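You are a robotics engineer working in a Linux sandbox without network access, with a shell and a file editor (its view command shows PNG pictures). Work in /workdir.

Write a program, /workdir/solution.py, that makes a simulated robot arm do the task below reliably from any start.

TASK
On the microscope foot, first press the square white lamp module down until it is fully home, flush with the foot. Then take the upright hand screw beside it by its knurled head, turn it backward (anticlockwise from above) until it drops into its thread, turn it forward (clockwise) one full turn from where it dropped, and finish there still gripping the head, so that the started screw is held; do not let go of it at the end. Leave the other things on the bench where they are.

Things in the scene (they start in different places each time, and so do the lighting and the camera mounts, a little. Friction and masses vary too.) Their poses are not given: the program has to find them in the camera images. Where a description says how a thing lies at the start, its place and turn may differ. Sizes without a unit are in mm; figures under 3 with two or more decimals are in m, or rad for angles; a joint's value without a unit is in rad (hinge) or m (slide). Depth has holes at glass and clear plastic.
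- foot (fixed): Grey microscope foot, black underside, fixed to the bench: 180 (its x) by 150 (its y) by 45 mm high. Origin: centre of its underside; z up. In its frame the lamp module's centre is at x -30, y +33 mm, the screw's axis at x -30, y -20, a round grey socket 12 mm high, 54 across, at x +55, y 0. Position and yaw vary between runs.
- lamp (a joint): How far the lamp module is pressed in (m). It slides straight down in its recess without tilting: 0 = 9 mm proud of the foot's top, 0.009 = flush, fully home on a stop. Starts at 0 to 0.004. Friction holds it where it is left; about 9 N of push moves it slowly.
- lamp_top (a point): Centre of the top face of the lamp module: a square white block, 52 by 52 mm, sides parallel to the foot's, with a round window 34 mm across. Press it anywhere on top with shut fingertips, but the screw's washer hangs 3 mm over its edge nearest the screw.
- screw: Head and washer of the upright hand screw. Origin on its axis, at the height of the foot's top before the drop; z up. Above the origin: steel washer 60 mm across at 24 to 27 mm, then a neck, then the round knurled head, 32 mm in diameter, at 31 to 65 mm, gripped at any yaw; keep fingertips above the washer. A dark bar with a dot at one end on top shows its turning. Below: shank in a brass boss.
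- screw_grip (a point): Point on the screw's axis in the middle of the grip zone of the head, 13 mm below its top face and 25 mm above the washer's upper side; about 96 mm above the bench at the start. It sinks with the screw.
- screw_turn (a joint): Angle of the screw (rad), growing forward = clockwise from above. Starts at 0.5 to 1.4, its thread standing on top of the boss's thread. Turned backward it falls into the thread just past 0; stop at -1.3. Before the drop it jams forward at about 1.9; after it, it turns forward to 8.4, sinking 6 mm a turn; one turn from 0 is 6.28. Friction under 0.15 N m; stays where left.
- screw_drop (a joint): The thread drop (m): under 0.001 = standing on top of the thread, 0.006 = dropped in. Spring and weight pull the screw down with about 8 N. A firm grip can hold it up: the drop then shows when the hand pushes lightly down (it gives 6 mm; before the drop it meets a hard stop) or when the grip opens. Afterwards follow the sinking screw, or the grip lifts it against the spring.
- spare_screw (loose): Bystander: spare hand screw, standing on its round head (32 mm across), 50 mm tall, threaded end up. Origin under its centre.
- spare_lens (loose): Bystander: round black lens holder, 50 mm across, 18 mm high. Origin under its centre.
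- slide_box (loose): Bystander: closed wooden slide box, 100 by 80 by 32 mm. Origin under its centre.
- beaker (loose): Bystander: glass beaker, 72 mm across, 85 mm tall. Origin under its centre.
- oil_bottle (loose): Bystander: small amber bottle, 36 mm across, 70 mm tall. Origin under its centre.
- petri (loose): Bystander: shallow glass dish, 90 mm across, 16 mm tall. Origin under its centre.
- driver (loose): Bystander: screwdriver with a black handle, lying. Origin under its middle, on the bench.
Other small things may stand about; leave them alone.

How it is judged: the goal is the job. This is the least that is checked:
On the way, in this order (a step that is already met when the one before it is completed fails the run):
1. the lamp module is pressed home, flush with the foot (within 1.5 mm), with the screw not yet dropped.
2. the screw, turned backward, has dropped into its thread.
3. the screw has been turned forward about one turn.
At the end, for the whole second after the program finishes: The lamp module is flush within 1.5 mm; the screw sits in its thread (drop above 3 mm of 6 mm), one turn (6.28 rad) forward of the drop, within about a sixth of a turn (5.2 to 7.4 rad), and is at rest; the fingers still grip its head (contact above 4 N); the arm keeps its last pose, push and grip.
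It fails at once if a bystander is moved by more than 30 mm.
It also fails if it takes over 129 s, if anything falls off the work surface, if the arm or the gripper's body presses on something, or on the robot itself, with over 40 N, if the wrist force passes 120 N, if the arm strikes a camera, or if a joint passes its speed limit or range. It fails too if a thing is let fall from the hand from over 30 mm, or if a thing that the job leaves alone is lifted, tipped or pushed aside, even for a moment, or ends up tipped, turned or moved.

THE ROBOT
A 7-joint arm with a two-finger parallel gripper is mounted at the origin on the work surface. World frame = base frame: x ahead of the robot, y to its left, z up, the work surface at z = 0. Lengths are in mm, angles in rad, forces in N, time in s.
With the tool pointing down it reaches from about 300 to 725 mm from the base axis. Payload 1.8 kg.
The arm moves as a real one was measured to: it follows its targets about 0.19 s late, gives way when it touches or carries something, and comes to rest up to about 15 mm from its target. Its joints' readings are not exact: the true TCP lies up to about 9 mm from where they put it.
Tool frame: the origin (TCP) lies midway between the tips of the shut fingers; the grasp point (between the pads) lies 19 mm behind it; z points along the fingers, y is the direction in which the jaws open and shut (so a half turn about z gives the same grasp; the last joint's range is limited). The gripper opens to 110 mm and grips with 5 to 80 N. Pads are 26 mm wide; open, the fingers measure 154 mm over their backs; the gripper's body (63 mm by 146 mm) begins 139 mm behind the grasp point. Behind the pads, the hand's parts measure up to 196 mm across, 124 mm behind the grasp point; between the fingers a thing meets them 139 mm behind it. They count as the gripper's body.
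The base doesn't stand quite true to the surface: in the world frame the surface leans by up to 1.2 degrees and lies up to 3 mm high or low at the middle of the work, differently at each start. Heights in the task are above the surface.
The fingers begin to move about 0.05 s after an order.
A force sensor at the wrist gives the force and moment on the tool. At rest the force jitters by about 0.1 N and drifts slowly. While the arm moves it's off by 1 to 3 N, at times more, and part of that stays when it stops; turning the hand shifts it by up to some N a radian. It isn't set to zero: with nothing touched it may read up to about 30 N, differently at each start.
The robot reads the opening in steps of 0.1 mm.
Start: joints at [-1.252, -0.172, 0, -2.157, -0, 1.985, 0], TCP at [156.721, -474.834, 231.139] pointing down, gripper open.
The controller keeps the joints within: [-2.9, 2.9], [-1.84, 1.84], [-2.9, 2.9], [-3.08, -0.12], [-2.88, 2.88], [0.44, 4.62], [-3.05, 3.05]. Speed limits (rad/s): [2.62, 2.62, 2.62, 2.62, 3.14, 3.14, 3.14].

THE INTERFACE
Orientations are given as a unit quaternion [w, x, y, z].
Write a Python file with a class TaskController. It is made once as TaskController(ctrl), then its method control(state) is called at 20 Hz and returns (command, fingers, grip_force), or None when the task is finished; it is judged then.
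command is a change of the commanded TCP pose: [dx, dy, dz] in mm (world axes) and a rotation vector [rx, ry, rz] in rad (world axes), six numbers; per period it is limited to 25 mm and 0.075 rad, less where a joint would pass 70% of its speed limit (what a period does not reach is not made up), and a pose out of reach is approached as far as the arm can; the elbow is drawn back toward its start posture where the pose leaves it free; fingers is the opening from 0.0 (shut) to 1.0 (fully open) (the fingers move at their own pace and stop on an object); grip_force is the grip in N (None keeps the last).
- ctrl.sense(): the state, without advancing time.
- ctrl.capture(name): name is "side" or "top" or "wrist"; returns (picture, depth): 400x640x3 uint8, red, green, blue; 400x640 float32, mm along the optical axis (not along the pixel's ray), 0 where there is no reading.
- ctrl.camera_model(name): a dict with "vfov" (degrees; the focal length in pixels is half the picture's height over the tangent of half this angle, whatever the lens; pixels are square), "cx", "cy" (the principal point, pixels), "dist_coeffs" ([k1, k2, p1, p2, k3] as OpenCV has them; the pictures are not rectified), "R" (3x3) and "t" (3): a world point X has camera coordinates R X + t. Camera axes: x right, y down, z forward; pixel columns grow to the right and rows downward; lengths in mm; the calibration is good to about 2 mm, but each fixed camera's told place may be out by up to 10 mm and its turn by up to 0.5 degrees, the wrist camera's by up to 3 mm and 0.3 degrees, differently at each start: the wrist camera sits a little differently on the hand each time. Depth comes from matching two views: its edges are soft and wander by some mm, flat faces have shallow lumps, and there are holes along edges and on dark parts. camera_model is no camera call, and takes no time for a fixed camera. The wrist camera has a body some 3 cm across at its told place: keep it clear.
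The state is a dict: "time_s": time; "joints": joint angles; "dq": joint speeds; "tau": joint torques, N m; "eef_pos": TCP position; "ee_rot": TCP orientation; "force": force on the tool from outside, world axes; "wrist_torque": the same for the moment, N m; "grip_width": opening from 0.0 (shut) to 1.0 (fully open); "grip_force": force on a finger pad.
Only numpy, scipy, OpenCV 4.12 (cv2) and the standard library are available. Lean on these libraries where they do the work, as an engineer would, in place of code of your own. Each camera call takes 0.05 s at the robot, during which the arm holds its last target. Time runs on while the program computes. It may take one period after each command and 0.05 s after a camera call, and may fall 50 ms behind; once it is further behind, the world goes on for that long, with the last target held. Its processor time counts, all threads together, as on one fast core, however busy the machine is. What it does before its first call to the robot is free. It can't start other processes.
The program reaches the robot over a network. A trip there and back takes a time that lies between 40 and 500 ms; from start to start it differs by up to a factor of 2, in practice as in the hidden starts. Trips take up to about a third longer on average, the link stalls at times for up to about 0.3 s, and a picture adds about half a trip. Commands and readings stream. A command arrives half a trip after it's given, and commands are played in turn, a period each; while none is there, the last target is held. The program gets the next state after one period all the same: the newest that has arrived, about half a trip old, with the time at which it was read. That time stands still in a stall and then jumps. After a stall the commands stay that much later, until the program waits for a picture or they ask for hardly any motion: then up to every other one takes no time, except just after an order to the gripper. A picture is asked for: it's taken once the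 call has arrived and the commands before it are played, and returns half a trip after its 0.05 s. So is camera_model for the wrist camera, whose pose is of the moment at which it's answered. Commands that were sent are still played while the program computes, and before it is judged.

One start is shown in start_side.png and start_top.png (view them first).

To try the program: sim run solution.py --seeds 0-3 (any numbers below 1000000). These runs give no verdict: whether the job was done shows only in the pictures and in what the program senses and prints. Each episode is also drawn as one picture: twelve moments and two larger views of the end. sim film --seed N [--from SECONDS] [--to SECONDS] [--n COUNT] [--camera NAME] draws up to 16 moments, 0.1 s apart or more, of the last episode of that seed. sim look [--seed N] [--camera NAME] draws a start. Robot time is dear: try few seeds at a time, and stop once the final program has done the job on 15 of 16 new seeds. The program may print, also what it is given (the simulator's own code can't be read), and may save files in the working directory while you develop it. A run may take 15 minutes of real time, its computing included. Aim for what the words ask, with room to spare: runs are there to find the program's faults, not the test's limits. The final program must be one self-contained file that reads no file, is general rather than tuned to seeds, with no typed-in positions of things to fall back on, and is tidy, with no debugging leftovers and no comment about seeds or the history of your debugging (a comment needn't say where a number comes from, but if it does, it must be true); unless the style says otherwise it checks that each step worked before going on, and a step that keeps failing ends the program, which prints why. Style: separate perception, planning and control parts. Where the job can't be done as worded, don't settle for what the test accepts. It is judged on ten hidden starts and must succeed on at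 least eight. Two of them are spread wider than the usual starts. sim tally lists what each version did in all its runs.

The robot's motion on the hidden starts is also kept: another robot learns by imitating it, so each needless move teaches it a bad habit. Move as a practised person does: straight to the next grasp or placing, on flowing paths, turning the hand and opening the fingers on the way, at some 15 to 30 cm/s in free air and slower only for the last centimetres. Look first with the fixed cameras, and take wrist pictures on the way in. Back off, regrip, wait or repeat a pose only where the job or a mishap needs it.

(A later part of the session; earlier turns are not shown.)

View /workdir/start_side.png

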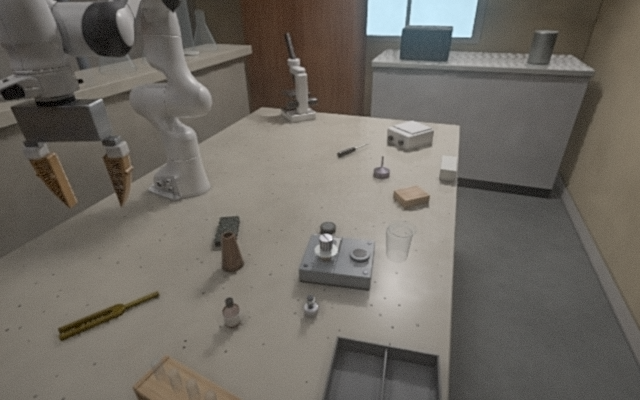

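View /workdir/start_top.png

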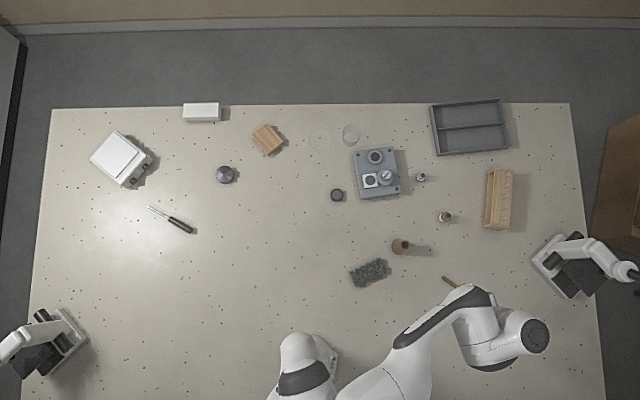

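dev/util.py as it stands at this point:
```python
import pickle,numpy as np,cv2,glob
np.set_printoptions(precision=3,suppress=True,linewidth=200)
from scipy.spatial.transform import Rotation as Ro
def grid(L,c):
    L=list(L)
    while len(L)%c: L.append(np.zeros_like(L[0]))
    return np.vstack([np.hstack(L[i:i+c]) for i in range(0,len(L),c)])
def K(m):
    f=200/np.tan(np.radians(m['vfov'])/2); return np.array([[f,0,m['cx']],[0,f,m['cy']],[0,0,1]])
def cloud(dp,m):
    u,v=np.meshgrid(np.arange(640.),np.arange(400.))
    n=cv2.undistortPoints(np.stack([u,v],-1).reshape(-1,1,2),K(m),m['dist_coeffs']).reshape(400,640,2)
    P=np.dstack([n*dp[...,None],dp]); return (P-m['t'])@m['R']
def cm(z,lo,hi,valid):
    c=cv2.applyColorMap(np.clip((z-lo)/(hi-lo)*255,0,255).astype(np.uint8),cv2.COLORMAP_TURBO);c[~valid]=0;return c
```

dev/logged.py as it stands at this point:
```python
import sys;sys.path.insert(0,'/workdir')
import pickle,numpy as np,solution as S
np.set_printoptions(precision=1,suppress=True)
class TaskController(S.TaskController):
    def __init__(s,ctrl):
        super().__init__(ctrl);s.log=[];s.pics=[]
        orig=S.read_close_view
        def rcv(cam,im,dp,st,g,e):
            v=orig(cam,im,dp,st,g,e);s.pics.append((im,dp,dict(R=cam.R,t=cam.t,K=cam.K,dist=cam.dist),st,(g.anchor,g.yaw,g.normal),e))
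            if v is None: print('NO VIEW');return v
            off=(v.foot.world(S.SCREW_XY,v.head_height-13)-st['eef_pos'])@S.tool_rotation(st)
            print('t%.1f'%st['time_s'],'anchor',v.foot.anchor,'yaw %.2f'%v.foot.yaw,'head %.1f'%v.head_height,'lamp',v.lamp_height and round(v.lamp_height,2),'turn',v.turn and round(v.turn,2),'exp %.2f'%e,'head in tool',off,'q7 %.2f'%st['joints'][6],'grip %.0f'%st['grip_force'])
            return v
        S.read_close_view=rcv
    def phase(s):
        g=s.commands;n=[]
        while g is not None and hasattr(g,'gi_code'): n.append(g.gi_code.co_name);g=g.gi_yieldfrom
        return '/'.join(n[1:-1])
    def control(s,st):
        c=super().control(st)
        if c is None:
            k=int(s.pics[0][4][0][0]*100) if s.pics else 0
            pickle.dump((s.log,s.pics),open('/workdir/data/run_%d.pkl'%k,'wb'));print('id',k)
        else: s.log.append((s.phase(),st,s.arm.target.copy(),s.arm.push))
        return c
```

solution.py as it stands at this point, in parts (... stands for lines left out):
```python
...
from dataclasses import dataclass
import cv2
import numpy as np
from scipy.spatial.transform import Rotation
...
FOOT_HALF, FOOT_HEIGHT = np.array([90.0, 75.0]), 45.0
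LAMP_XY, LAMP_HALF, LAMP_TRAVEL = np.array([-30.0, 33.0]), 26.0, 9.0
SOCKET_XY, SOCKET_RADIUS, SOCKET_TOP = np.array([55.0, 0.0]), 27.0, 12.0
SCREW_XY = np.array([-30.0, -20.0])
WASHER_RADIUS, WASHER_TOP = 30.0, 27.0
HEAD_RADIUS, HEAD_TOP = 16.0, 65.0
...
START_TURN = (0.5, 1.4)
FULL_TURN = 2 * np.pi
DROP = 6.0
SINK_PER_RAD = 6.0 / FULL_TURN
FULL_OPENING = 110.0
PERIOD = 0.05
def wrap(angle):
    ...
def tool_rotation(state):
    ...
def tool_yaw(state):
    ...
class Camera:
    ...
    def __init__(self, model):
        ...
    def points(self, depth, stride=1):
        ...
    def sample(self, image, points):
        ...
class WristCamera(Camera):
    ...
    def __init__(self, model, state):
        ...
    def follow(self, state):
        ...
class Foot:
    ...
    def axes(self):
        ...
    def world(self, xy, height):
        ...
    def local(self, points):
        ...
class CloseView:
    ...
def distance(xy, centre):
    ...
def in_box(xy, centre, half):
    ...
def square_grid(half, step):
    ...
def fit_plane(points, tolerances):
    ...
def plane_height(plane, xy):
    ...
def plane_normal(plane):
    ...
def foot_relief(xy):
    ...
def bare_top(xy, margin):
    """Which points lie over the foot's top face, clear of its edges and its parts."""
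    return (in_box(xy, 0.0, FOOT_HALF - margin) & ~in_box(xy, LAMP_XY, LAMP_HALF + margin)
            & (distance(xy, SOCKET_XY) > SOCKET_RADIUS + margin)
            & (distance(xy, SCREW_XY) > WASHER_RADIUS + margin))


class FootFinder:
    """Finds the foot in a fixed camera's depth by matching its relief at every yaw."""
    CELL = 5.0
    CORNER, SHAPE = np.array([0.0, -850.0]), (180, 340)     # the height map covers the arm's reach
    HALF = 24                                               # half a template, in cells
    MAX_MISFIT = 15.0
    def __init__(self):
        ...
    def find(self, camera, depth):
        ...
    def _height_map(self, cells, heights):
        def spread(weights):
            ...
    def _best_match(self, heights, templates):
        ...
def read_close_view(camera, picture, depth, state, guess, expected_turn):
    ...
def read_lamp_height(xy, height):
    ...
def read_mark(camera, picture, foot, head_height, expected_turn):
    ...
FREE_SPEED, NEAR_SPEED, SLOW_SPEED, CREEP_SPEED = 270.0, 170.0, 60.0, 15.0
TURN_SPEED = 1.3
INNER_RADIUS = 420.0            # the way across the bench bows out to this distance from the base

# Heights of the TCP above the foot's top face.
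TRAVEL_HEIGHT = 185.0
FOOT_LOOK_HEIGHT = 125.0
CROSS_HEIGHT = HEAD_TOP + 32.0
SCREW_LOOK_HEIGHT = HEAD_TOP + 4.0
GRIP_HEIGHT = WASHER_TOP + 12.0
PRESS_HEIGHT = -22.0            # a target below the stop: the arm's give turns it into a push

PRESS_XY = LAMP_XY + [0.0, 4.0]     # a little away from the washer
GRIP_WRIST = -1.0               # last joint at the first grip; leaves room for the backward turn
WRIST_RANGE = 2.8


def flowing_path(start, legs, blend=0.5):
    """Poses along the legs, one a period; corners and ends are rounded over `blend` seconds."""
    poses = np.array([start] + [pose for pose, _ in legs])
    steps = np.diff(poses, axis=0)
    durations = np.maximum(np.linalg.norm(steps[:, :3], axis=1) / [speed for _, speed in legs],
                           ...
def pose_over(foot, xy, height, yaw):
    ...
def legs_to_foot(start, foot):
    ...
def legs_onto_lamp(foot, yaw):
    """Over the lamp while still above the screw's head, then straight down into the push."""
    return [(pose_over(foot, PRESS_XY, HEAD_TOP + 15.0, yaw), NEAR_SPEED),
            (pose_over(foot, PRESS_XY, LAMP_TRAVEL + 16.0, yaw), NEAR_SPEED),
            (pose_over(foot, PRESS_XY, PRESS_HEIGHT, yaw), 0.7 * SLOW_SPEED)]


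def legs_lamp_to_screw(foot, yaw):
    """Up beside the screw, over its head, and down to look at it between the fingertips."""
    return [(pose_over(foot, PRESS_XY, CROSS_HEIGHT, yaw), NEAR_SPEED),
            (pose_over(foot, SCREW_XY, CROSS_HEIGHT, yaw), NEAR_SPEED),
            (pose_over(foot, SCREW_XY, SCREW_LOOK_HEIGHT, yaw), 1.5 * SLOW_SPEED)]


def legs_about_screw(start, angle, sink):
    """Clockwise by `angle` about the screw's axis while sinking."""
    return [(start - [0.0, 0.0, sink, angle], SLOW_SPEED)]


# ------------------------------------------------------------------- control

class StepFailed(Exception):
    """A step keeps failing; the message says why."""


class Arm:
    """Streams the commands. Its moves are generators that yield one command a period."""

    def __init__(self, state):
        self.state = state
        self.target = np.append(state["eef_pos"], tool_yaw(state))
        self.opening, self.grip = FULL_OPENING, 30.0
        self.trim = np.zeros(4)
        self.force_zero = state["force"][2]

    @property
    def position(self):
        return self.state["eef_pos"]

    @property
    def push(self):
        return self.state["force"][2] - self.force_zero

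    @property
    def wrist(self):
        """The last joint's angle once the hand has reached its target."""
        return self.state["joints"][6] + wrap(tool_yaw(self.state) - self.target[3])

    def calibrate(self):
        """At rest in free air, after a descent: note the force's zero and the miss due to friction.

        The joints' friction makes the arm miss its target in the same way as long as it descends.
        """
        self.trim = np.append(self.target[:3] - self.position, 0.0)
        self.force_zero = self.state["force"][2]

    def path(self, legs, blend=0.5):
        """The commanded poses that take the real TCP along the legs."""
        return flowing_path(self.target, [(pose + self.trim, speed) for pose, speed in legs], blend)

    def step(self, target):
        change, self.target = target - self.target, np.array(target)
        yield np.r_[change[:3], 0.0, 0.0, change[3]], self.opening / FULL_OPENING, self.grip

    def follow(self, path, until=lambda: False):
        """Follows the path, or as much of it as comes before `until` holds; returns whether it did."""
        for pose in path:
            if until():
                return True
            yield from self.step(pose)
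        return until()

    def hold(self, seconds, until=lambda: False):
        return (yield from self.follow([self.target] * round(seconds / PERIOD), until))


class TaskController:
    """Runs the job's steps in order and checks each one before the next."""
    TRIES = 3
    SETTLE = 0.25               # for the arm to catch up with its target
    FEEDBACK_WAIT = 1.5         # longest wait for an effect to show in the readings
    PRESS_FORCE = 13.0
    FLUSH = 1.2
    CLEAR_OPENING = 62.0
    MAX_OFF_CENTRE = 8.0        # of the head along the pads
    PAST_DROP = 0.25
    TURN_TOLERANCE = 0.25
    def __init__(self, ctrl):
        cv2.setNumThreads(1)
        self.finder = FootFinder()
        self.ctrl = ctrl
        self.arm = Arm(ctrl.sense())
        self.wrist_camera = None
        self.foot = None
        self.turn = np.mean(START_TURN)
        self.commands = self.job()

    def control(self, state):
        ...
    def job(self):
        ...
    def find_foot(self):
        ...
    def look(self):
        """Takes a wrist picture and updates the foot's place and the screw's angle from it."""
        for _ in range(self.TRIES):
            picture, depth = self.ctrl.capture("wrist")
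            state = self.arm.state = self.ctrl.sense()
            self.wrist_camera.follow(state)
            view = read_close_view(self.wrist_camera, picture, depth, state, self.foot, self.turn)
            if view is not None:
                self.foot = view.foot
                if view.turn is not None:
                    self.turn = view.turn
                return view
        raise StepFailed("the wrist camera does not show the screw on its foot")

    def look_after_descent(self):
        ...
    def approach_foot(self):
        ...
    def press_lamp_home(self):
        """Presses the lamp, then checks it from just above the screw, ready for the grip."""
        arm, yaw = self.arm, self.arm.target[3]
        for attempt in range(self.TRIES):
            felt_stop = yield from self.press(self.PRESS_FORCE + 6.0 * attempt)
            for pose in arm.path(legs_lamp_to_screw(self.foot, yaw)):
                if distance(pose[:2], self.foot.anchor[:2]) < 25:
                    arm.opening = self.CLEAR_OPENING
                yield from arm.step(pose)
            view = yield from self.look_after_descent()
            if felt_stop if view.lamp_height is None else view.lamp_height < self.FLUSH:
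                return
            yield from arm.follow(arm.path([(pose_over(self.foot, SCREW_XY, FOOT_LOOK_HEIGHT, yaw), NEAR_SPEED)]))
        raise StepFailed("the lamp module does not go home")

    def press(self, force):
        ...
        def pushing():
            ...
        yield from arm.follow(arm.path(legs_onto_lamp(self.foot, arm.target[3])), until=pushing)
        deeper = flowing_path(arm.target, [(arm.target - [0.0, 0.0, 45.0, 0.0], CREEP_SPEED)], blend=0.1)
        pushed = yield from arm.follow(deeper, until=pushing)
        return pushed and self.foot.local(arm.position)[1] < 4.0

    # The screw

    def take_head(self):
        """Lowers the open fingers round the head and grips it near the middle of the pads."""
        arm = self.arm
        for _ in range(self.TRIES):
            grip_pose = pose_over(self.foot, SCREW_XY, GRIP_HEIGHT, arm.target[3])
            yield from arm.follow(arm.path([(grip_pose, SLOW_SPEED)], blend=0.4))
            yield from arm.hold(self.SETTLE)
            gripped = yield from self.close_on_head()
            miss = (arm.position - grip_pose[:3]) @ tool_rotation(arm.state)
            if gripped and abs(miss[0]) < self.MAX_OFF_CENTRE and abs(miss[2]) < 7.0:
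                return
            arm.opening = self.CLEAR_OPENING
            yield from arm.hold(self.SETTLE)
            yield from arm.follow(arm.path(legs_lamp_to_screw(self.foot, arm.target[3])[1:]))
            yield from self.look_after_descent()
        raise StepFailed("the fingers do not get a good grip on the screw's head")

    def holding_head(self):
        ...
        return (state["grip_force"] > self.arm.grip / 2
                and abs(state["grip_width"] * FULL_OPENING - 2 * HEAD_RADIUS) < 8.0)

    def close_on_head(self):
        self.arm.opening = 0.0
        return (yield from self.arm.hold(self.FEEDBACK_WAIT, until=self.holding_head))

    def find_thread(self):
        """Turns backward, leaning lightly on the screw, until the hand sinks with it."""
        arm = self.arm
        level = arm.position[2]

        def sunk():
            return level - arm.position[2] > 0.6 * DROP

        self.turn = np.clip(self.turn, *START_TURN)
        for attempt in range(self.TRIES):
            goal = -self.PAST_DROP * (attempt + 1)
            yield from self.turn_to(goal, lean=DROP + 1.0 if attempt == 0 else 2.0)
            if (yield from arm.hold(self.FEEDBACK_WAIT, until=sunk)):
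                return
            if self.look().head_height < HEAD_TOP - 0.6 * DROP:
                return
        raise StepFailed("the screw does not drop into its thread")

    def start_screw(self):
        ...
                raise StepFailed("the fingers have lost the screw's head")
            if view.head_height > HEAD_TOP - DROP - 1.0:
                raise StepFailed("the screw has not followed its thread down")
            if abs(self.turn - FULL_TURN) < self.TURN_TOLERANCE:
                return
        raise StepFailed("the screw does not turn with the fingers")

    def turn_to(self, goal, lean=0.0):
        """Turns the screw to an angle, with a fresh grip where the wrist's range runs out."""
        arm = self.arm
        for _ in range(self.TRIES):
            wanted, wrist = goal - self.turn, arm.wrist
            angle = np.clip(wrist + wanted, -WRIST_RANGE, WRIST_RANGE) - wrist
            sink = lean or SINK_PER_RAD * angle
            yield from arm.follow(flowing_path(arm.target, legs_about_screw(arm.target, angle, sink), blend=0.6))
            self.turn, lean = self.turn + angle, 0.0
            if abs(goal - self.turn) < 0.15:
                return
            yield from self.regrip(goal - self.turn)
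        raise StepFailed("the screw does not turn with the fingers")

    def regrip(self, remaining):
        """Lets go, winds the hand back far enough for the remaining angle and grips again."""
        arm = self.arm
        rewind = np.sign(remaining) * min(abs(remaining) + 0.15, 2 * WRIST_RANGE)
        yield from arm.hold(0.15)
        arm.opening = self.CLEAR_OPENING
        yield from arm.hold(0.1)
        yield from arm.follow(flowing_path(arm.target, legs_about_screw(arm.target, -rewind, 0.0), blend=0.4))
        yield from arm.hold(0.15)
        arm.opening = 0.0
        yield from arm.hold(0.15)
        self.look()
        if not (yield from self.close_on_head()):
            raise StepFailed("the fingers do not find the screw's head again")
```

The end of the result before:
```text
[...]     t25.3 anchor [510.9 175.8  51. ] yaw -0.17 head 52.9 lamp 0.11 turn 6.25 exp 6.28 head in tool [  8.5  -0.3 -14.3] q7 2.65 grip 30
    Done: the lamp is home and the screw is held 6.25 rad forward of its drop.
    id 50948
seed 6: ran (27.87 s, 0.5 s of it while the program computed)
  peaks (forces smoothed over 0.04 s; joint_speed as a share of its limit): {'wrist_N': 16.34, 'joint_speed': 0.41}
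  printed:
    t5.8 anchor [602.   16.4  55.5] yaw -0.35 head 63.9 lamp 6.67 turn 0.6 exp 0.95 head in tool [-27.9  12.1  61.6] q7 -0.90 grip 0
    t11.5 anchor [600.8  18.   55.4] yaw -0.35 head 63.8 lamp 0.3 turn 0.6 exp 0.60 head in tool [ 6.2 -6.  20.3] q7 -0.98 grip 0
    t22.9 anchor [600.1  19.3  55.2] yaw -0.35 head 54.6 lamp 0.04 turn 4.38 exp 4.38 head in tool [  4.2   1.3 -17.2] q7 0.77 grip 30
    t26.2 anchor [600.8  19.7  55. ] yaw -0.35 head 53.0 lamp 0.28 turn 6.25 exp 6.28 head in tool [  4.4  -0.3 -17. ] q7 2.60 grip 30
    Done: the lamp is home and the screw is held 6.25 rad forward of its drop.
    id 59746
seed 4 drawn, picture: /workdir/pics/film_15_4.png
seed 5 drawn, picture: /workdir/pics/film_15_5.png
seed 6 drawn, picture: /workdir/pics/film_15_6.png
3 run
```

```bash
cd /workdir; cat > dev/show.py <<'E'
from util import *
import sys
log,pics=pickle.load(open('data/run_%s.pkl'%sys.argv[1],'rb'))
for i,(ph,st,p,push) in enumerate(log):
    if i%4==0 and int(sys.argv[2])<=i<int(sys.argv[3]):
        R=Ro.from_quat(st['ee_rot'],scalar_first=True)
        print(ph[-24:],i,'%.2f'%st['time_s'],p[:3].round(1),st['eef_pos'].round(1),'q3 %.2f q5 %.3f q7 %.2f'%tuple(st['joints'][[2,4,6]]),R.as_matrix()[:2,2],'%.1f'%push,'%.0f %.0f'%(st['grip_width']*110,st['grip_force']))
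E
python3 dev/show.py 50948 70 500
```

View /workdir/pics/film_15_5.png

```text
approach_foot/follow 72 4.69 [514.1 201.9 163.9] [489.1 135.5 223.4] q3 0.41 q5 0.076 q7 -0.87 [-0.001  0.006] -0.2 110 0
approach_foot/follow 76 4.91 [514.1 202.  160.6] [499.8 180.2 216.8] q3 0.42 q5 0.042 q7 -0.92 [-0.002  0.007] -0.2 110 0
fter_descent/hold/follow 80 5.12 [514.1 202.  160.6] [506.5 202.1 195. ] q3 0.42 q5 0.016 q7 -0.94 [-0.005  0.009] 0.1 110 0
s_lamp_home/press/follow 84 6.04 [514.3 202.4 160.1] [512.2 205.3 160.5] q3 0.32 q5 -0.003 q7 -0.94 [-0.019  0.01 ] -0.3 110 0
s_lamp_home/press/follow 88 6.27 [518.1 211.8 150.2] [512.3 205.1 160.5] q3 0.32 q5 -0.002 q7 -0.94 [-0.019  0.009] -0.3 110 0
s_lamp_home/press/follow 92 6.48 [524.4 226.8 125.3] [512.3 205.1 160.5] q3 0.32 q5 -0.003 q7 -0.94 [-0.019  0.009] -0.2 110 0
s_lamp_home/press/follow 96 6.70 [526.2 229.9  94. ] [512.4 205.1 160.5] q3 0.31 q5 -0.003 q7 -0.94 [-0.019  0.009] -0.1 55 0
s_lamp_home/press/follow 100 6.89 [526.6 230.   73.4] [513.9 209.  158.6] q3 0.30 q5 -0.004 q7 -0.94 [-0.013  0.011] 0.3 2 0
s_lamp_home/press/follow 104 7.10 [526.8 230.   64. ] [517.9 222.6 140.5] q3 0.28 q5 -0.018 q7 -0.93 [-0.007  0.012] 0.4 0 0
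s_lamp_home/press/follow 108 7.29 [526.9 230.   55.6] [522.1 232.  110.2] q3 0.27 q5 -0.034 q7 -0.91 [-0.01   0.014] -0.0 0 0
s_lamp_home/press/follow 112 7.50 [527.1 230.1  47.2] [524.1 232.   79.3] q3 0.24 q5 -0.045 q7 -0.90 [-0.018  0.013] -0.9 0 0
s_lamp_home/press/follow 116 7.68 [527.2 230.1  38.9] [524.8 231.5  66.9] q3 0.22 q5 -0.047 q7 -0.90 [-0.021  0.012] -0.7 0 0
s_lamp_home/press/follow 120 7.85 [527.4 230.1  31.9] [525.5 231.8  62.4] q3 0.21 q5 -0.047 q7 -0.90 [-0.018  0.012] -0.4 0 0
s_lamp_home/press/follow 124 8.10 [527.4 230.1  30. ] [525.7 231.9  59.9] q3 0.19 q5 -0.047 q7 -0.90 [-0.016  0.009] 6.1 0 3
s_lamp_home/press/follow 128 8.25 [527.4 230.1  28.1] [525.7 232.   57.8] q3 0.18 q5 -0.047 q7 -0.90 [-0.013  0.008] 6.6 0 3
press_lamp_home 132 8.51 [527.4 230.1  25.9] [525.8 232.2  51.1] q3 0.17 q5 -0.047 q7 -0.90 [-0.01   0.007] 17.8 0 10
press_lamp_home 136 8.67 [527.2 230.1  35. ] [525.8 232.2  51.3] q3 0.16 q5 -0.047 q7 -0.90 [-0.009  0.005] 15.1 0 8
press_lamp_home 140 8.89 [526.7 230.   64.1] [525.8 232.2  51.2] q3 0.15 q5 -0.047 q7 -0.90 [-0.008  0.002] 16.3 0 8
press_lamp_home 144 9.11 [526.1 229.9  98.1] [525.8 232.2  51.2] q3 0.14 q5 -0.047 q7 -0.90 [-0.007 -0.   ] 17.3 0 9
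press_lamp_home 148 9.28 [525.2 228.4 130.6] [525.9 232.2  51.4] q3 0.13 q5 -0.047 q7 -0.90 [-0.006 -0.002] 13.9 0 7
press_lamp_home 152 9.49 [521.9 211.5 147.4] [527.1 231.8  53. ] q3 0.12 q5 -0.047 q7 -0.90 [-0.002 -0.003] -0.5 0 0
press_lamp_home 156 9.70 [517.1 183.7 146.3] [533.6 229.3  69.2] q3 0.11 q5 -0.046 q7 -0.90 [ 0.01  -0.003] -0.2 0 0
press_lamp_home 160 9.87 [515.6 173.9 133.8] [535.  228.9  93.4] q3 0.11 q5 -0.042 q7 -0.90 [ 0.014 -0.004] -0.3 0 0
press_lamp_home 164 10.11 [515.7 173.7 122.3] [534.3 225.4 132.2] q3 0.10 q5 -0.034 q7 -0.90 [ 0.018 -0.006] 0.9 0 0
press_lamp_home 168 10.30 [515.8 173.7 120.6] [534.8 207.8 147.8] q3 0.07 q5 -0.028 q7 -0.93 [ 0.022 -0.008] 0.3 39 0
fter_descent/hold/follow 172 10.51 [515.8 173.7 120.6] [528.3 179.4 143. ] q3 0.04 q5 -0.024 q7 -0.98 [ 0.007 -0.015] 0.3 62 0
take_head/follow 176 11.53 [515.6 174.1 119.4] [516.9 169.  122.6] q3 0.03 q5 -0.023 q7 -0.99 [-0.007 -0.019] -0.0 62 0
take_head/follow 180 11.68 [514.7 176.5 110.5] [516.9 169.  122.6] q3 0.03 q5 -0.023 q7 -0.99 [-0.007 -0.019] 0.2 62 0
take_head/follow 184 11.90 [513.5 179.6  99. ] [516.9 169.  122.6] q3 0.03 q5 -0.023 q7 -0.99 [-0.007 -0.019] 0.1 62 0
take_head/follow 188 12.13 [512.6 182.1  89.8] [517.1 169.2 122.4] q3 0.03 q5 -0.023 q7 -0.99 [-0.006 -0.018] 0.3 62 0
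take_head/follow 192 12.32 [512.4 182.5  88.2] [516.7 170.6 118.2] q3 0.03 q5 -0.022 q7 -0.99 [-0.004 -0.017] 0.6 62 0
take_head/hold/follow 196 12.52 [512.4 182.5  88.2] [515.6 173.2 108.7] q3 0.03 q5 -0.022 q7 -0.99 [-0.004 -0.016] 0.1 62 0
lose_on_head/hold/follow 200 12.72 [512.4 182.5  88.2] [514.1 176.2  96.7] q3 0.03 q5 -0.022 q7 -0.99 [-0.006 -0.015] -0.0 62 0
lose_on_head/hold/follow 204 12.93 [512.4 182.5  88.2] [513.2 177.7  90.1] q3 0.03 q5 -0.022 q7 -0.99 [-0.008 -0.016] -0.3 62 0
lose_on_head/hold/follow 208 13.13 [512.4 182.5  88.2] [513.4 177.9  89.9] q3 0.03 q5 -0.021 q7 -0.99 [-0.008 -0.015] -0.1 61 0
nd_thread/turn_to/follow 212 13.33 [512.4 182.5  88.2] [513.  178.3  89.8] q3 0.03 q5 -0.020 q7 -0.99 [-0.009 -0.015] 3.6 29 30
nd_thread/turn_to/follow 216 13.50 [512.4 182.5  87.9] [513.  178.2  89.8] q3 0.03 q5 -0.020 q7 -0.99 [-0.009 -0.015] 3.2 29 30
nd_thread/turn_to/follow 220 13.72 [512.4 182.5  87. ] [513.  178.3  89.8] q3 0.03 q5 -0.020 q7 -0.99 [-0.009 -0.015] 3.2 29 30
nd_thread/turn_to/follow 224 13.92 [512.4 182.5  85.8] [513.  178.3  89.8] q3 0.03 q5 -0.020 q7 -0.99 [-0.009 -0.015] 3.1 29 30
nd_thread/turn_to/follow 228 14.12 [512.4 182.5  84.7] [513.  178.3  89.7] q3 0.03 q5 -0.020 q7 -1.01 [-0.009 -0.015] 3.8 29 30
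nd_thread/turn_to/follow 232 14.32 [512.4 182.5  83.6] [513.  178.3  89.8] q3 0.03 q5 -0.020 q7 -1.17 [-0.009 -0.015] 5.9 29 30
nd_thread/turn_to/follow 236 14.48 [512.4 182.5  82.5] [512.8 178.5  89.9] q3 0.03 q5 -0.020 q7 -1.35 [-0.009 -0.015] 7.2 29 30
nd_thread/turn_to/follow 240 14.72 [512.4 182.5  81.6] [512.3 178.6  90.2] q3 0.03 q5 -0.020 q7 -1.65 [-0.008 -0.014] 8.7 29 30
nd_thread/turn_to/follow 244 14.91 [512.4 182.5  81.2] [511.9 178.4  90.3] q3 0.04 q5 -0.020 q7 -1.89 [-0.009 -0.014] 9.3 29 30
find_thread/hold/follow 248 15.13 [512.4 182.5  81.2] [511.4 178.   90.2] q3 0.05 q5 -0.020 q7 -2.18 [-0.01  -0.012] 10.3 29 30
find_thread/hold/follow 252 15.26 [512.4 182.5  81.2] [511.1 177.7  89.8] q3 0.06 q5 -0.020 q7 -2.33 [-0.011 -0.012] 9.2 29 30
art_screw/turn_to/follow 256 15.53 [512.4 182.5  81.2] [511.1 177.4  85.1] q3 0.06 q5 -0.020 q7 -2.55 [-0.011 -0.011] 5.9 29 30
art_screw/turn_to/follow 260 15.73 [512.4 182.5  81.1] [511.1 177.4  85.2] q3 0.07 q5 -0.020 q7 -2.58 [-0.01  -0.011] 5.0 29 30
art_screw/turn_to/follow 264 15.93 [512.4 182.5  80.9] [511.1 177.4  85.2] q3 0.07 q5 -0.020 q7 -2.59 [-0.01  -0.011] 5.5 29 30
art_screw/turn_to/follow 268 16.07 [512.4 182.5  80.6] [511.1 177.4  85.2] q3 0.07 q5 -0.020 q7 -2.59 [-0.01  -0.011] 5.4 29 30
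art_screw/turn_to/follow 272 16.32 [512.4 182.5  80.4] [511.2 177.3  85.2] q3 0.06 q5 -0.020 q7 -2.57 [-0.01  -0.011] 5.0 29 30
art_screw/turn_to/follow 276 16.53 [512.4 182.5  80.1] [511.  177.5  85.2] q3 0.06 q5 -0.020 q7 -2.41 [-0.01  -0.011] 1.4 29 30
art_screw/turn_to/follow 280 16.72 [512.4 182.5  79.9] [511.2 177.9  85. ] q3 0.04 q5 -0.018 q7 -2.20 [-0.01  -0.012] 0.8 29 30
art_screw/turn_to/follow 284 16.93 [512.4 182.5  79.7] [511.5 178.2  84.7] q3 0.03 q5 -0.015 q7 -1.93 [-0.009 -0.012] 0.7 29 30
art_screw/turn_to/follow 288 17.13 [512.4 182.5  79.4] [511.9 178.4  84.5] q3 0.01 q5 -0.012 q7 -1.67 [-0.008 -0.011] 0.9 29 30
art_screw/turn_to/follow 292 17.33 [512.4 182.5  79.2] [512.2 178.4  84.3] q3 -0.01 q5 -0.010 q7 -1.41 [-0.007 -0.011] 1.5 29 30
art_screw/turn_to/follow 296 17.49 [512.4 182.5  78.9] [512.4 178.4  84.1] q3 -0.02 q5 -0.009 q7 -1.20 [-0.006 -0.012] 1.0 29 30
art_screw/turn_to/follow 300 17.70 [512.4 182.5  78.7] [512.7 178.3  83.8] q3 -0.03 q5 -0.007 q7 -0.93 [-0.006 -0.012] -0.1 29 30
art_screw/turn_to/follow 304 17.92 [512.4 182.5  78.4] [512.9 178.2  83.5] q3 -0.05 q5 -0.004 q7 -0.65 [-0.005 -0.012] 0.4 29 30
art_screw/turn_to/follow 308 18.04 [512.4 182.5  78.2] [513.  178.1  83.4] q3 -0.05 q5 -0.003 q7 -0.49 [-0.005 -0.012] 1.3 29 30
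art_screw/turn_to/follow 312 18.33 [512.4 182.5  77.9] [513.3 177.9  83. ] q3 -0.07 q5 0.000 q7 -0.12 [-0.005 -0.012] 0.6 29 30
art_screw/turn_to/follow 316 18.52 [512.4 182.5  77.7] [513.5 177.7  82.8] q3 -0.08 q5 0.002 q7 0.13 [-0.005 -0.011] 0.0 29 30
art_screw/turn_to/follow 320 18.69 [512.4 182.5  77.4] [513.6 177.5  82.7] q3 -0.09 q5 0.003 q7 0.35 [-0.005 -0.012] 0.2 29 30
art_screw/turn_to/follow 324 18.89 [512.4 182.5  77.2] [513.8 177.2  82.4] q3 -0.10 q5 0.004 q7 0.61 [-0.005 -0.012] 0.5 29 30
art_screw/turn_to/follow 328 19.13 [512.4 182.5  76.9] [513.8 176.8  82.2] q3 -0.11 q5 0.005 q7 0.92 [-0.005 -0.013] 0.5 29 30
art_screw/turn_to/follow 332 19.33 [512.4 182.5  76.7] [513.7 176.4  81.9] q3 -0.12 q5 0.006 q7 1.18 [-0.005 -0.014] 0.5 29 30
art_screw/turn_to/follow 336 19.53 [512.4 182.5  76.4] [513.5 176.   81.7] q3 -0.12 q5 0.006 q7 1.44 [-0.005 -0.015] 0.4 29 30
art_screw/turn_to/follow 340 19.72 [512.4 182.5  76.2] [513.2 175.7  81.4] q3 -0.13 q5 0.006 q7 1.68 [-0.006 -0.016] 1.5 29 30
art_screw/turn_to/follow 344 19.93 [512.4 182.5  76.1] [512.8 175.6  81.1] q3 -0.14 q5 0.007 q7 1.96 [-0.006 -0.016] 2.8 29 30
art_screw/turn_to/follow 348 20.12 [512.4 182.5  76.1] [512.4 175.6  80.9] q3 -0.14 q5 0.008 q7 2.19 [-0.007 -0.016] 3.8 29 30
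rn_to/regrip/hold/follow 352 20.31 [512.4 182.5  76.1] [511.9 175.8  80.6] q3 -0.15 q5 0.009 q7 2.44 [-0.008 -0.016] 3.8 29 30
ew/turn_to/regrip/follow 356 20.53 [512.4 182.5  76.1] [511.5 176.   80.4] q3 -0.15 q5 0.010 q7 2.66 [-0.008 -0.016] 3.8 29 30
ew/turn_to/regrip/follow 360 20.70 [512.4 182.5  76.1] [511.4 176.1  80.4] q3 -0.15 q5 0.011 q7 2.73 [-0.008 -0.016] 3.2 29 30
ew/turn_to/regrip/follow 364 20.93 [512.4 182.5  76.1] [511.3 176.1  80.1] q3 -0.15 q5 0.011 q7 2.76 [-0.009 -0.016] 0.4 38 0
ew/turn_to/regrip/follow 368 21.10 [512.4 182.5  76.1] [510.5 176.7  78.8] q3 -0.15 q5 0.011 q7 2.76 [-0.011 -0.016] 0.3 61 0
ew/turn_to/regrip/follow 372 21.33 [512.4 182.5  76.1] [509.1 180.   78.2] q3 -0.14 q5 0.011 q7 2.69 [-0.012 -0.015] 0.8 62 0
ew/turn_to/regrip/follow 376 21.52 [512.4 182.5  76.1] [508.7 181.   78. ] q3 -0.12 q5 0.011 q7 2.50 [-0.013 -0.013] -0.1 62 0
ew/turn_to/regrip/follow 380 21.63 [512.4 182.5  76.1] [508.8 180.9  77.9] q3 -0.10 q5 0.011 q7 2.35 [-0.014 -0.011] 0.1 62 0
rn_to/regrip/hold/follow 384 21.93 [512.4 182.5  76.1] [508.8 181.6  77.8] q3 -0.07 q5 0.011 q7 1.97 [-0.015 -0.006] 0.5 62 0
art_screw/turn_to/follow 388 22.95 [512.4 182.5  76.1] [509.7 183.1  77.8] q3 -0.03 q5 0.011 q7 1.52 [-0.013 -0.   ] 1.8 29 30
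art_screw/turn_to/follow 392 23.12 [512.4 182.5  76. ] [509.7 183.1  77.8] q3 -0.03 q5 0.011 q7 1.52 [-0.013 -0.   ] 1.8 29 30
art_screw/turn_to/follow 396 23.32 [512.4 182.5  75.8] [509.7 183.1  77.8] q3 -0.03 q5 0.011 q7 1.52 [-0.013 -0.   ] 1.9 29 30
art_screw/turn_to/follow 400 23.53 [512.4 182.5  75.5] [509.7 183.   77.8] q3 -0.03 q5 0.011 q7 1.52 [-0.013 -0.   ] 1.6 29 30
art_screw/turn_to/follow 404 23.73 [512.4 182.5  75.3] [509.7 183.   77.8] q3 -0.03 q5 0.011 q7 1.53 [-0.013 -0.   ] 0.9 29 30
art_screw/turn_to/follow 408 23.93 [512.4 182.5  75.1] [510.4 183.2  77.7] q3 -0.03 q5 0.011 q7 1.66 [-0.011  0.   ] -1.1 29 30
art_screw/turn_to/follow 412 24.13 [512.4 182.5  75. ] [511.7 183.4  77.5] q3 -0.03 q5 0.011 q7 1.89 [-0.008  0.001] -1.4 29 30
start_screw/hold/follow 416 24.35 [512.4 182.5  75. ] [513.4 183.3  77.2] q3 -0.04 q5 0.011 q7 2.17 [-0.004  0.001] -1.1 29 30
start_screw/hold/follow 420 24.52 [512.4 182.5  75. ] [514.5 182.9  77. ] q3 -0.05 q5 0.011 q7 2.38 [-0.001  0.001] -2.0 29 30
```

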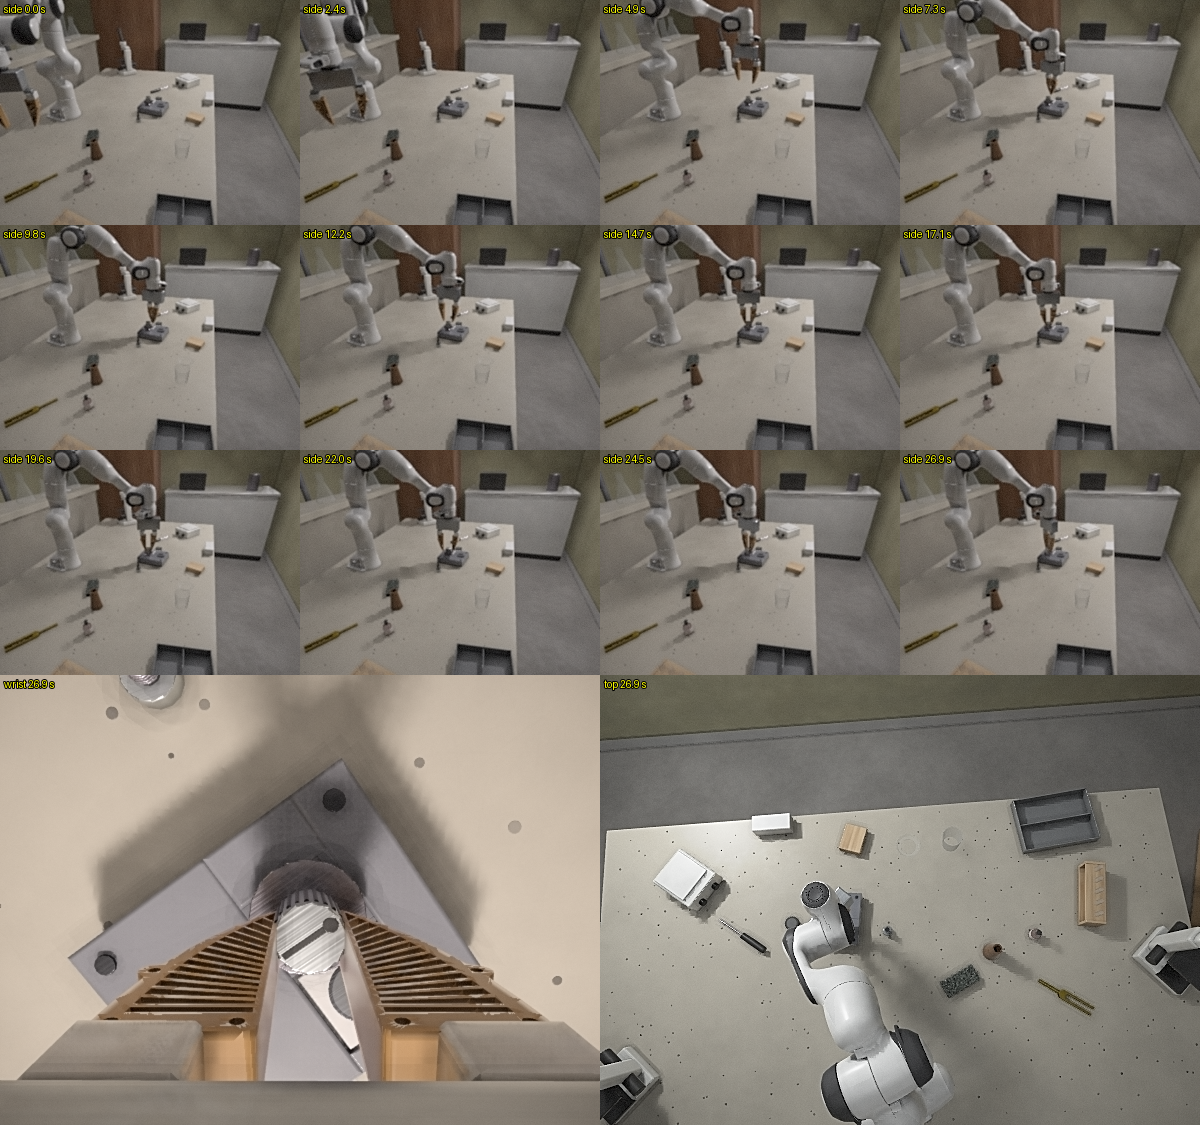

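```bash
cd /workdir; python3 - <<'E'
s=open('solution.py').read()
def rep(a,b):
    global s
    assert s.count(a)==1,a
    s=s.replace(a,b)
rep("MAX_MISFIT = 15.0","MAX_MISFIT = 19.0")
rep("GRIP_HEIGHT = WASHER_TOP + 12.0\n","")
rep('''PRESS_XY = LAMP_XY + [0.0, 4.0]     # a little away from the washer
GRIP_WRIST = -1.0               # last joint at the first grip; leaves room for the backward turn
WRIST_RANGE = 2.8
''','''PRESS_XY = LAMP_XY + [0.0, 6.0]     # a little away from the washer
GRIP_DEPTH = 24.0               # fingertips below the top of the head, well above the washer

# Angles of the last joint.
WRIST_RANGE = 2.85
GRIP_WRIST = -1.0               # leaves room for the backward turn
REGRIP_WRIST = 0.0              # the jaws shut sideways to the arm, and so take up its sideways play
''')
rep('''def legs_lamp_to_screw(foot, yaw):
    """Up beside the screw, over its head, and down to look at it between the fingertips."""
    return [(pose_over(foot, PRESS_XY, CROSS_HEIGHT, yaw), NEAR_SPEED),
            (pose_over(foot, SCREW_XY, CROSS_HEIGHT, yaw), NEAR_SPEED),
            (pose_over(foot, SCREW_XY, SCREW_LOOK_HEIGHT, yaw), 1.5 * SLOW_SPEED)]


def legs_about_screw(start, angle, sink):
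    """Clockwise by `angle` about the screw's axis while sinking."""
    return [(start - [0.0, 0.0, sink, angle], SLOW_SPEED)]
''','''def legs_over_screw(foot, yaw):
    """To above the screw, and down to look at its head between the fingertips."""
    return [(pose_over(foot, SCREW_XY, CROSS_HEIGHT, yaw), NEAR_SPEED),
            (pose_over(foot, SCREW_XY, SCREW_LOOK_HEIGHT, yaw), 1.5 * SLOW_SPEED)]


def legs_lamp_to_screw(foot, yaw):
    return [(pose_over(foot, PRESS_XY, CROSS_HEIGHT, yaw), NEAR_SPEED)] + legs_over_screw(foot, yaw)


def twist_path(start, angle, sink, blend):
    """Turns the hand on the spot, clockwise from above by `angle`, while it sinks."""
    return flowing_path(start, [(start - [0.0, 0.0, sink, angle], SLOW_SPEED)], blend)


def stroke_angle(wrist, wanted):
    """How much of a wanted turn to make in this grip: all, or so much that the next can finish it."""
    if abs(wrist + wanted) <= WRIST_RANGE:
        return wanted
    sense = np.sign(wanted)
    next_stroke = WRIST_RANGE - sense * REGRIP_WRIST - 0.25
    return sense * max(min(abs(wanted) - next_stroke, WRIST_RANGE - sense * wrist), 0.0)
''')
rep("        self.turn = np.mean(START_TURN)\n","        self.turn, self.head_height = np.mean(START_TURN), HEAD_TOP\n")
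rep('''updates the foot's place and the screw's angle from it''','''updates what is known of the foot and the screw''')
rep("                self.foot = view.foot\n","                self.foot, self.head_height = view.foot, view.head_height\n")
rep('''            if felt_stop if view.lamp_height is None else view.lamp_height < self.FLUSH:
                return
''','''            home = felt_stop if view.lamp_height is None else view.lamp_height < self.FLUSH
            if home:
                return
''')
a=s.index("    def take_head");b=s.index("    def find_thread")
s=s[:a]+'''    def grip_pose(self):
        return pose_over(self.foot, SCREW_XY, self.head_height - GRIP_DEPTH, self.arm.target[3])

    def holding_head(self):
        state = self.arm.state
        return (state["grip_force"] > self.arm.grip / 2
                and abs(state["grip_width"] * FULL_OPENING - 2 * HEAD_RADIUS) < 8.0)

    def close_on_head(self):
        """Shuts the fingers; returns whether they have the head well within their pads."""
        arm = self.arm
        arm.opening = 0.0
        holding = yield from arm.hold(self.FEEDBACK_WAIT, until=self.holding_head)
        miss = (arm.position - self.grip_pose()[:3]) @ tool_rotation(arm.state)
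        return holding and max(abs(miss[0]), abs(miss[2])) < self.MAX_GRIP_MISS

    def take_head(self):
        """Lowers the open fingers round the head and grips it."""
        arm = self.arm
        for attempt in range(self.TRIES):
            if attempt > 0:
                yield from self.back_off()
            yield from arm.follow(arm.path([(self.grip_pose(), SLOW_SPEED)], blend=0.4))
            yield from arm.hold(self.SETTLE)
            if (yield from self.close_on_head()):
                return
        raise StepFailed("the fingers do not get a good grip on the screw's head")

    def back_off(self):
        """After a poor grip: lets go and looks at the head again from above."""
        arm = self.arm
        arm.opening = self.CLEAR_OPENING
        yield from arm.hold(self.SETTLE)
        yield from arm.follow(arm.path(legs_over_screw(self.foot, arm.target[3])))
        yield from self.look_after_descent()

'''+s[b:]
rep("    MAX_OFF_CENTRE = 8.0        # of the head along the pads\n","    MAX_GRIP_MISS = 8.5         # across and along the pads\n")
rep("lean=DROP + 1.0 if attempt == 0 else 2.0","lean=DROP if attempt == 0 else 2.0")
s=s[:s.index("    def turn_to")]+'''    def turn_to(self, goal, lean=0.0):
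        """Turns the screw to an angle, with a fresh grip where the wrist's range does not suffice.

        The hand follows the thread, or else presses its target down by `lean`.
        """
        arm = self.arm
        for _ in range(self.TRIES):
            angle = stroke_angle(arm.wrist, goal - self.turn)
            yield from arm.follow(twist_path(arm.target, angle, lean or SINK_PER_RAD * angle, blend=0.6))
            self.turn += angle
            if np.isclose(self.turn, goal):
                return
            yield from self.regrip()
        raise StepFailed("the screw does not turn with the fingers")

    def regrip(self):
        """Lets go, winds the hand back, and grips again while a picture shows how far the screw is."""
        arm = self.arm
        yield from arm.hold(0.15)
        arm.opening = self.CLEAR_OPENING
        yield from arm.hold(0.1)
        yield from arm.follow(twist_path(arm.target, REGRIP_WRIST - arm.wrist, 0.0, blend=0.4))
        yield from arm.hold(0.15)
        arm.opening = 0.0
        yield from arm.hold(0.15)
        self.look()
        if not (yield from self.close_on_head()):
            yield from self.back_off()
            yield from self.take_head()
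'''
open('solution.py','w').write(s)
E
sim run dev/logged.py --seeds 7-10
```

```text
seed 7: ran (29.13 s, 0.53 s of it while the program computed)
  peaks (forces smoothed over 0.04 s; joint_speed as a share of its limit): {'wrist_N': 17.31, 'joint_speed': 0.41}
  printed:
    t6.7 anchor [565.  209.4  54.5] yaw -0.65 head 63.9 lamp 6.19 turn 0.88 exp 0.95 head in tool [-26.1  -4.   64.9] q7 -0.91 grip 0
    t12.8 anchor [562.6 211.8  55. ] yaw -0.65 head 63.8 lamp 0.27 turn 0.88 exp 0.88 head in tool [ 3.7 -6.5 19.9] q7 -0.98 grip 0
    t23.6 anchor [563.3 212.8  55.3] yaw -0.65 head 55.4 lamp 0.31 turn 3.65 exp 3.68 head in tool [  1.5   0.7 -14.2] q7 0.06 grip 30
    t27.5 anchor [563.4 213.3  54.9] yaw -0.65 head 53.2 lamp 0.25 turn 6.25 exp 6.28 head in tool [  1.6  -0.5 -13.7] q7 2.63 grip 30
    Done: the lamp is home and the screw is held 6.25 rad forward of its drop.
    id 56152
seed 8: ran (28.2 s, 0.57 s of it while the program computed)
  peaks (forces smoothed over 0.04 s; joint_speed as a share of its limit): {'wrist_N': 19.98, 'joint_speed': 0.42}
  printed:
    t6.3 anchor [427.4 129.9  51.1] yaw 0.39 head 63.9 lamp 8.96 turn 0.95 exp 0.95 head in tool [-24.8  24.2  72.9] q7 -1.03 grip 0
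    t11.9 anchor [426.7 131.4  49.6] yaw 0.39 head 63.8 lamp 0.48 turn 0.95 exp 0.95 head in tool [ 1.1 -0.3 19.1] q7 -1.01 grip 0
    t22.6 anchor [426.4 134.4  49.8] yaw 0.39 head 55.6 lamp 0.45 turn 3.61 exp 3.68 head in tool [ -0.8  -1.9 -11.7] q7 0.02 grip 30
    t26.5 anchor [428.7 133.1  49.6] yaw 0.39 head 53.2 lamp -0.03 turn 6.25 exp 6.28 head in tool [ -0.7  -0.5 -11.5] q7 2.65 grip 30
    Done: the lamp is home and the screw is held 6.25 rad forward of its drop.
    id 42243
seed 9: ran (25.73 s, 0.56 s of it while the program computed)
  peaks (forces smoothed over 0.04 s; joint_speed as a share of its limit): {'wrist_N': 18.57, 'joint_speed': 0.42}
  printed:
    t5.1 anchor [478.7 -24.7  52. ] yaw 0.74 head 63.7 lamp 9.36 turn 0.88 exp 0.95 head in tool [-18.6  28.8  69.9] q7 -1.00 grip 0
    t10.3 anchor [478.4 -23.3  51. ] yaw 0.74 head 63.7 lamp 0.36 turn 0.88 exp 0.88 head in tool [ 1.8  3.  16.9] q7 -1.01 grip 0
    t20.5 anchor [478.2 -22.   51. ] yaw 0.74 head 55.4 lamp None turn 3.65 exp 3.68 head in tool [-3.5 -0.7 -9.2] q7 0.02 grip 30
    t24.1 anchor [477.7 -23.1  50.7] yaw 0.74 head 52.8 lamp 0.53 turn 6.25 exp 6.28 head in tool [-2.4  0.4 -9.3] q7 2.62 grip 30
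    Done: the lamp is home and the screw is held 6.25 rad forward of its drop.
    id 48389
seed 10: ran (26.38 s, 0.53 s of it while the program computed)
  peaks (forces smoothed over 0.04 s; joint_speed as a share of its limit): {'wrist_N': 19.72, 'joint_speed': 0.42}
  printed:
    t5.2 anchor [ 552.3 -145.1   48.9] yaw -0.44 head 63.3 lamp 7.87 turn 1.33 exp 0.95 head in tool [-32.   17.8  73.2] q7 -0.93 grip 0
    t10.7 anchor [ 552.1 -143.4   48.4] yaw -0.44 head 63.6 lamp 0.45 turn 1.33 exp 1.33 head in tool [ 8.4 -5.8 20.7] q7 -1.00 grip 0
    t21.1 anchor [ 553.9 -143.6   48.6] yaw -0.44 head 55.5 lamp 0.43 turn 3.68 exp 3.68 head in tool [  0.7   1.2 -14.1] q7 0.04 grip 30
    t24.7 anchor [ 557.1 -143.6   48.4] yaw -0.44 head 53.2 lamp None turn 6.25 exp 6.28 head in tool [  0.7  -1.1 -14. ] q7 2.58 grip 30
    Done: the lamp is home and the screw is held 6.25 rad forward of its drop.
    id 55185
seed 7 drawn, picture: /workdir/pics/film_19_7.png
seed 8 drawn, picture: /workdir/pics/film_19_8.png
seed 9 drawn, picture: /workdir/pics/film_19_9.png
seed 10 drawn, picture: /workdir/pics/film_19_10.png
4 run
```

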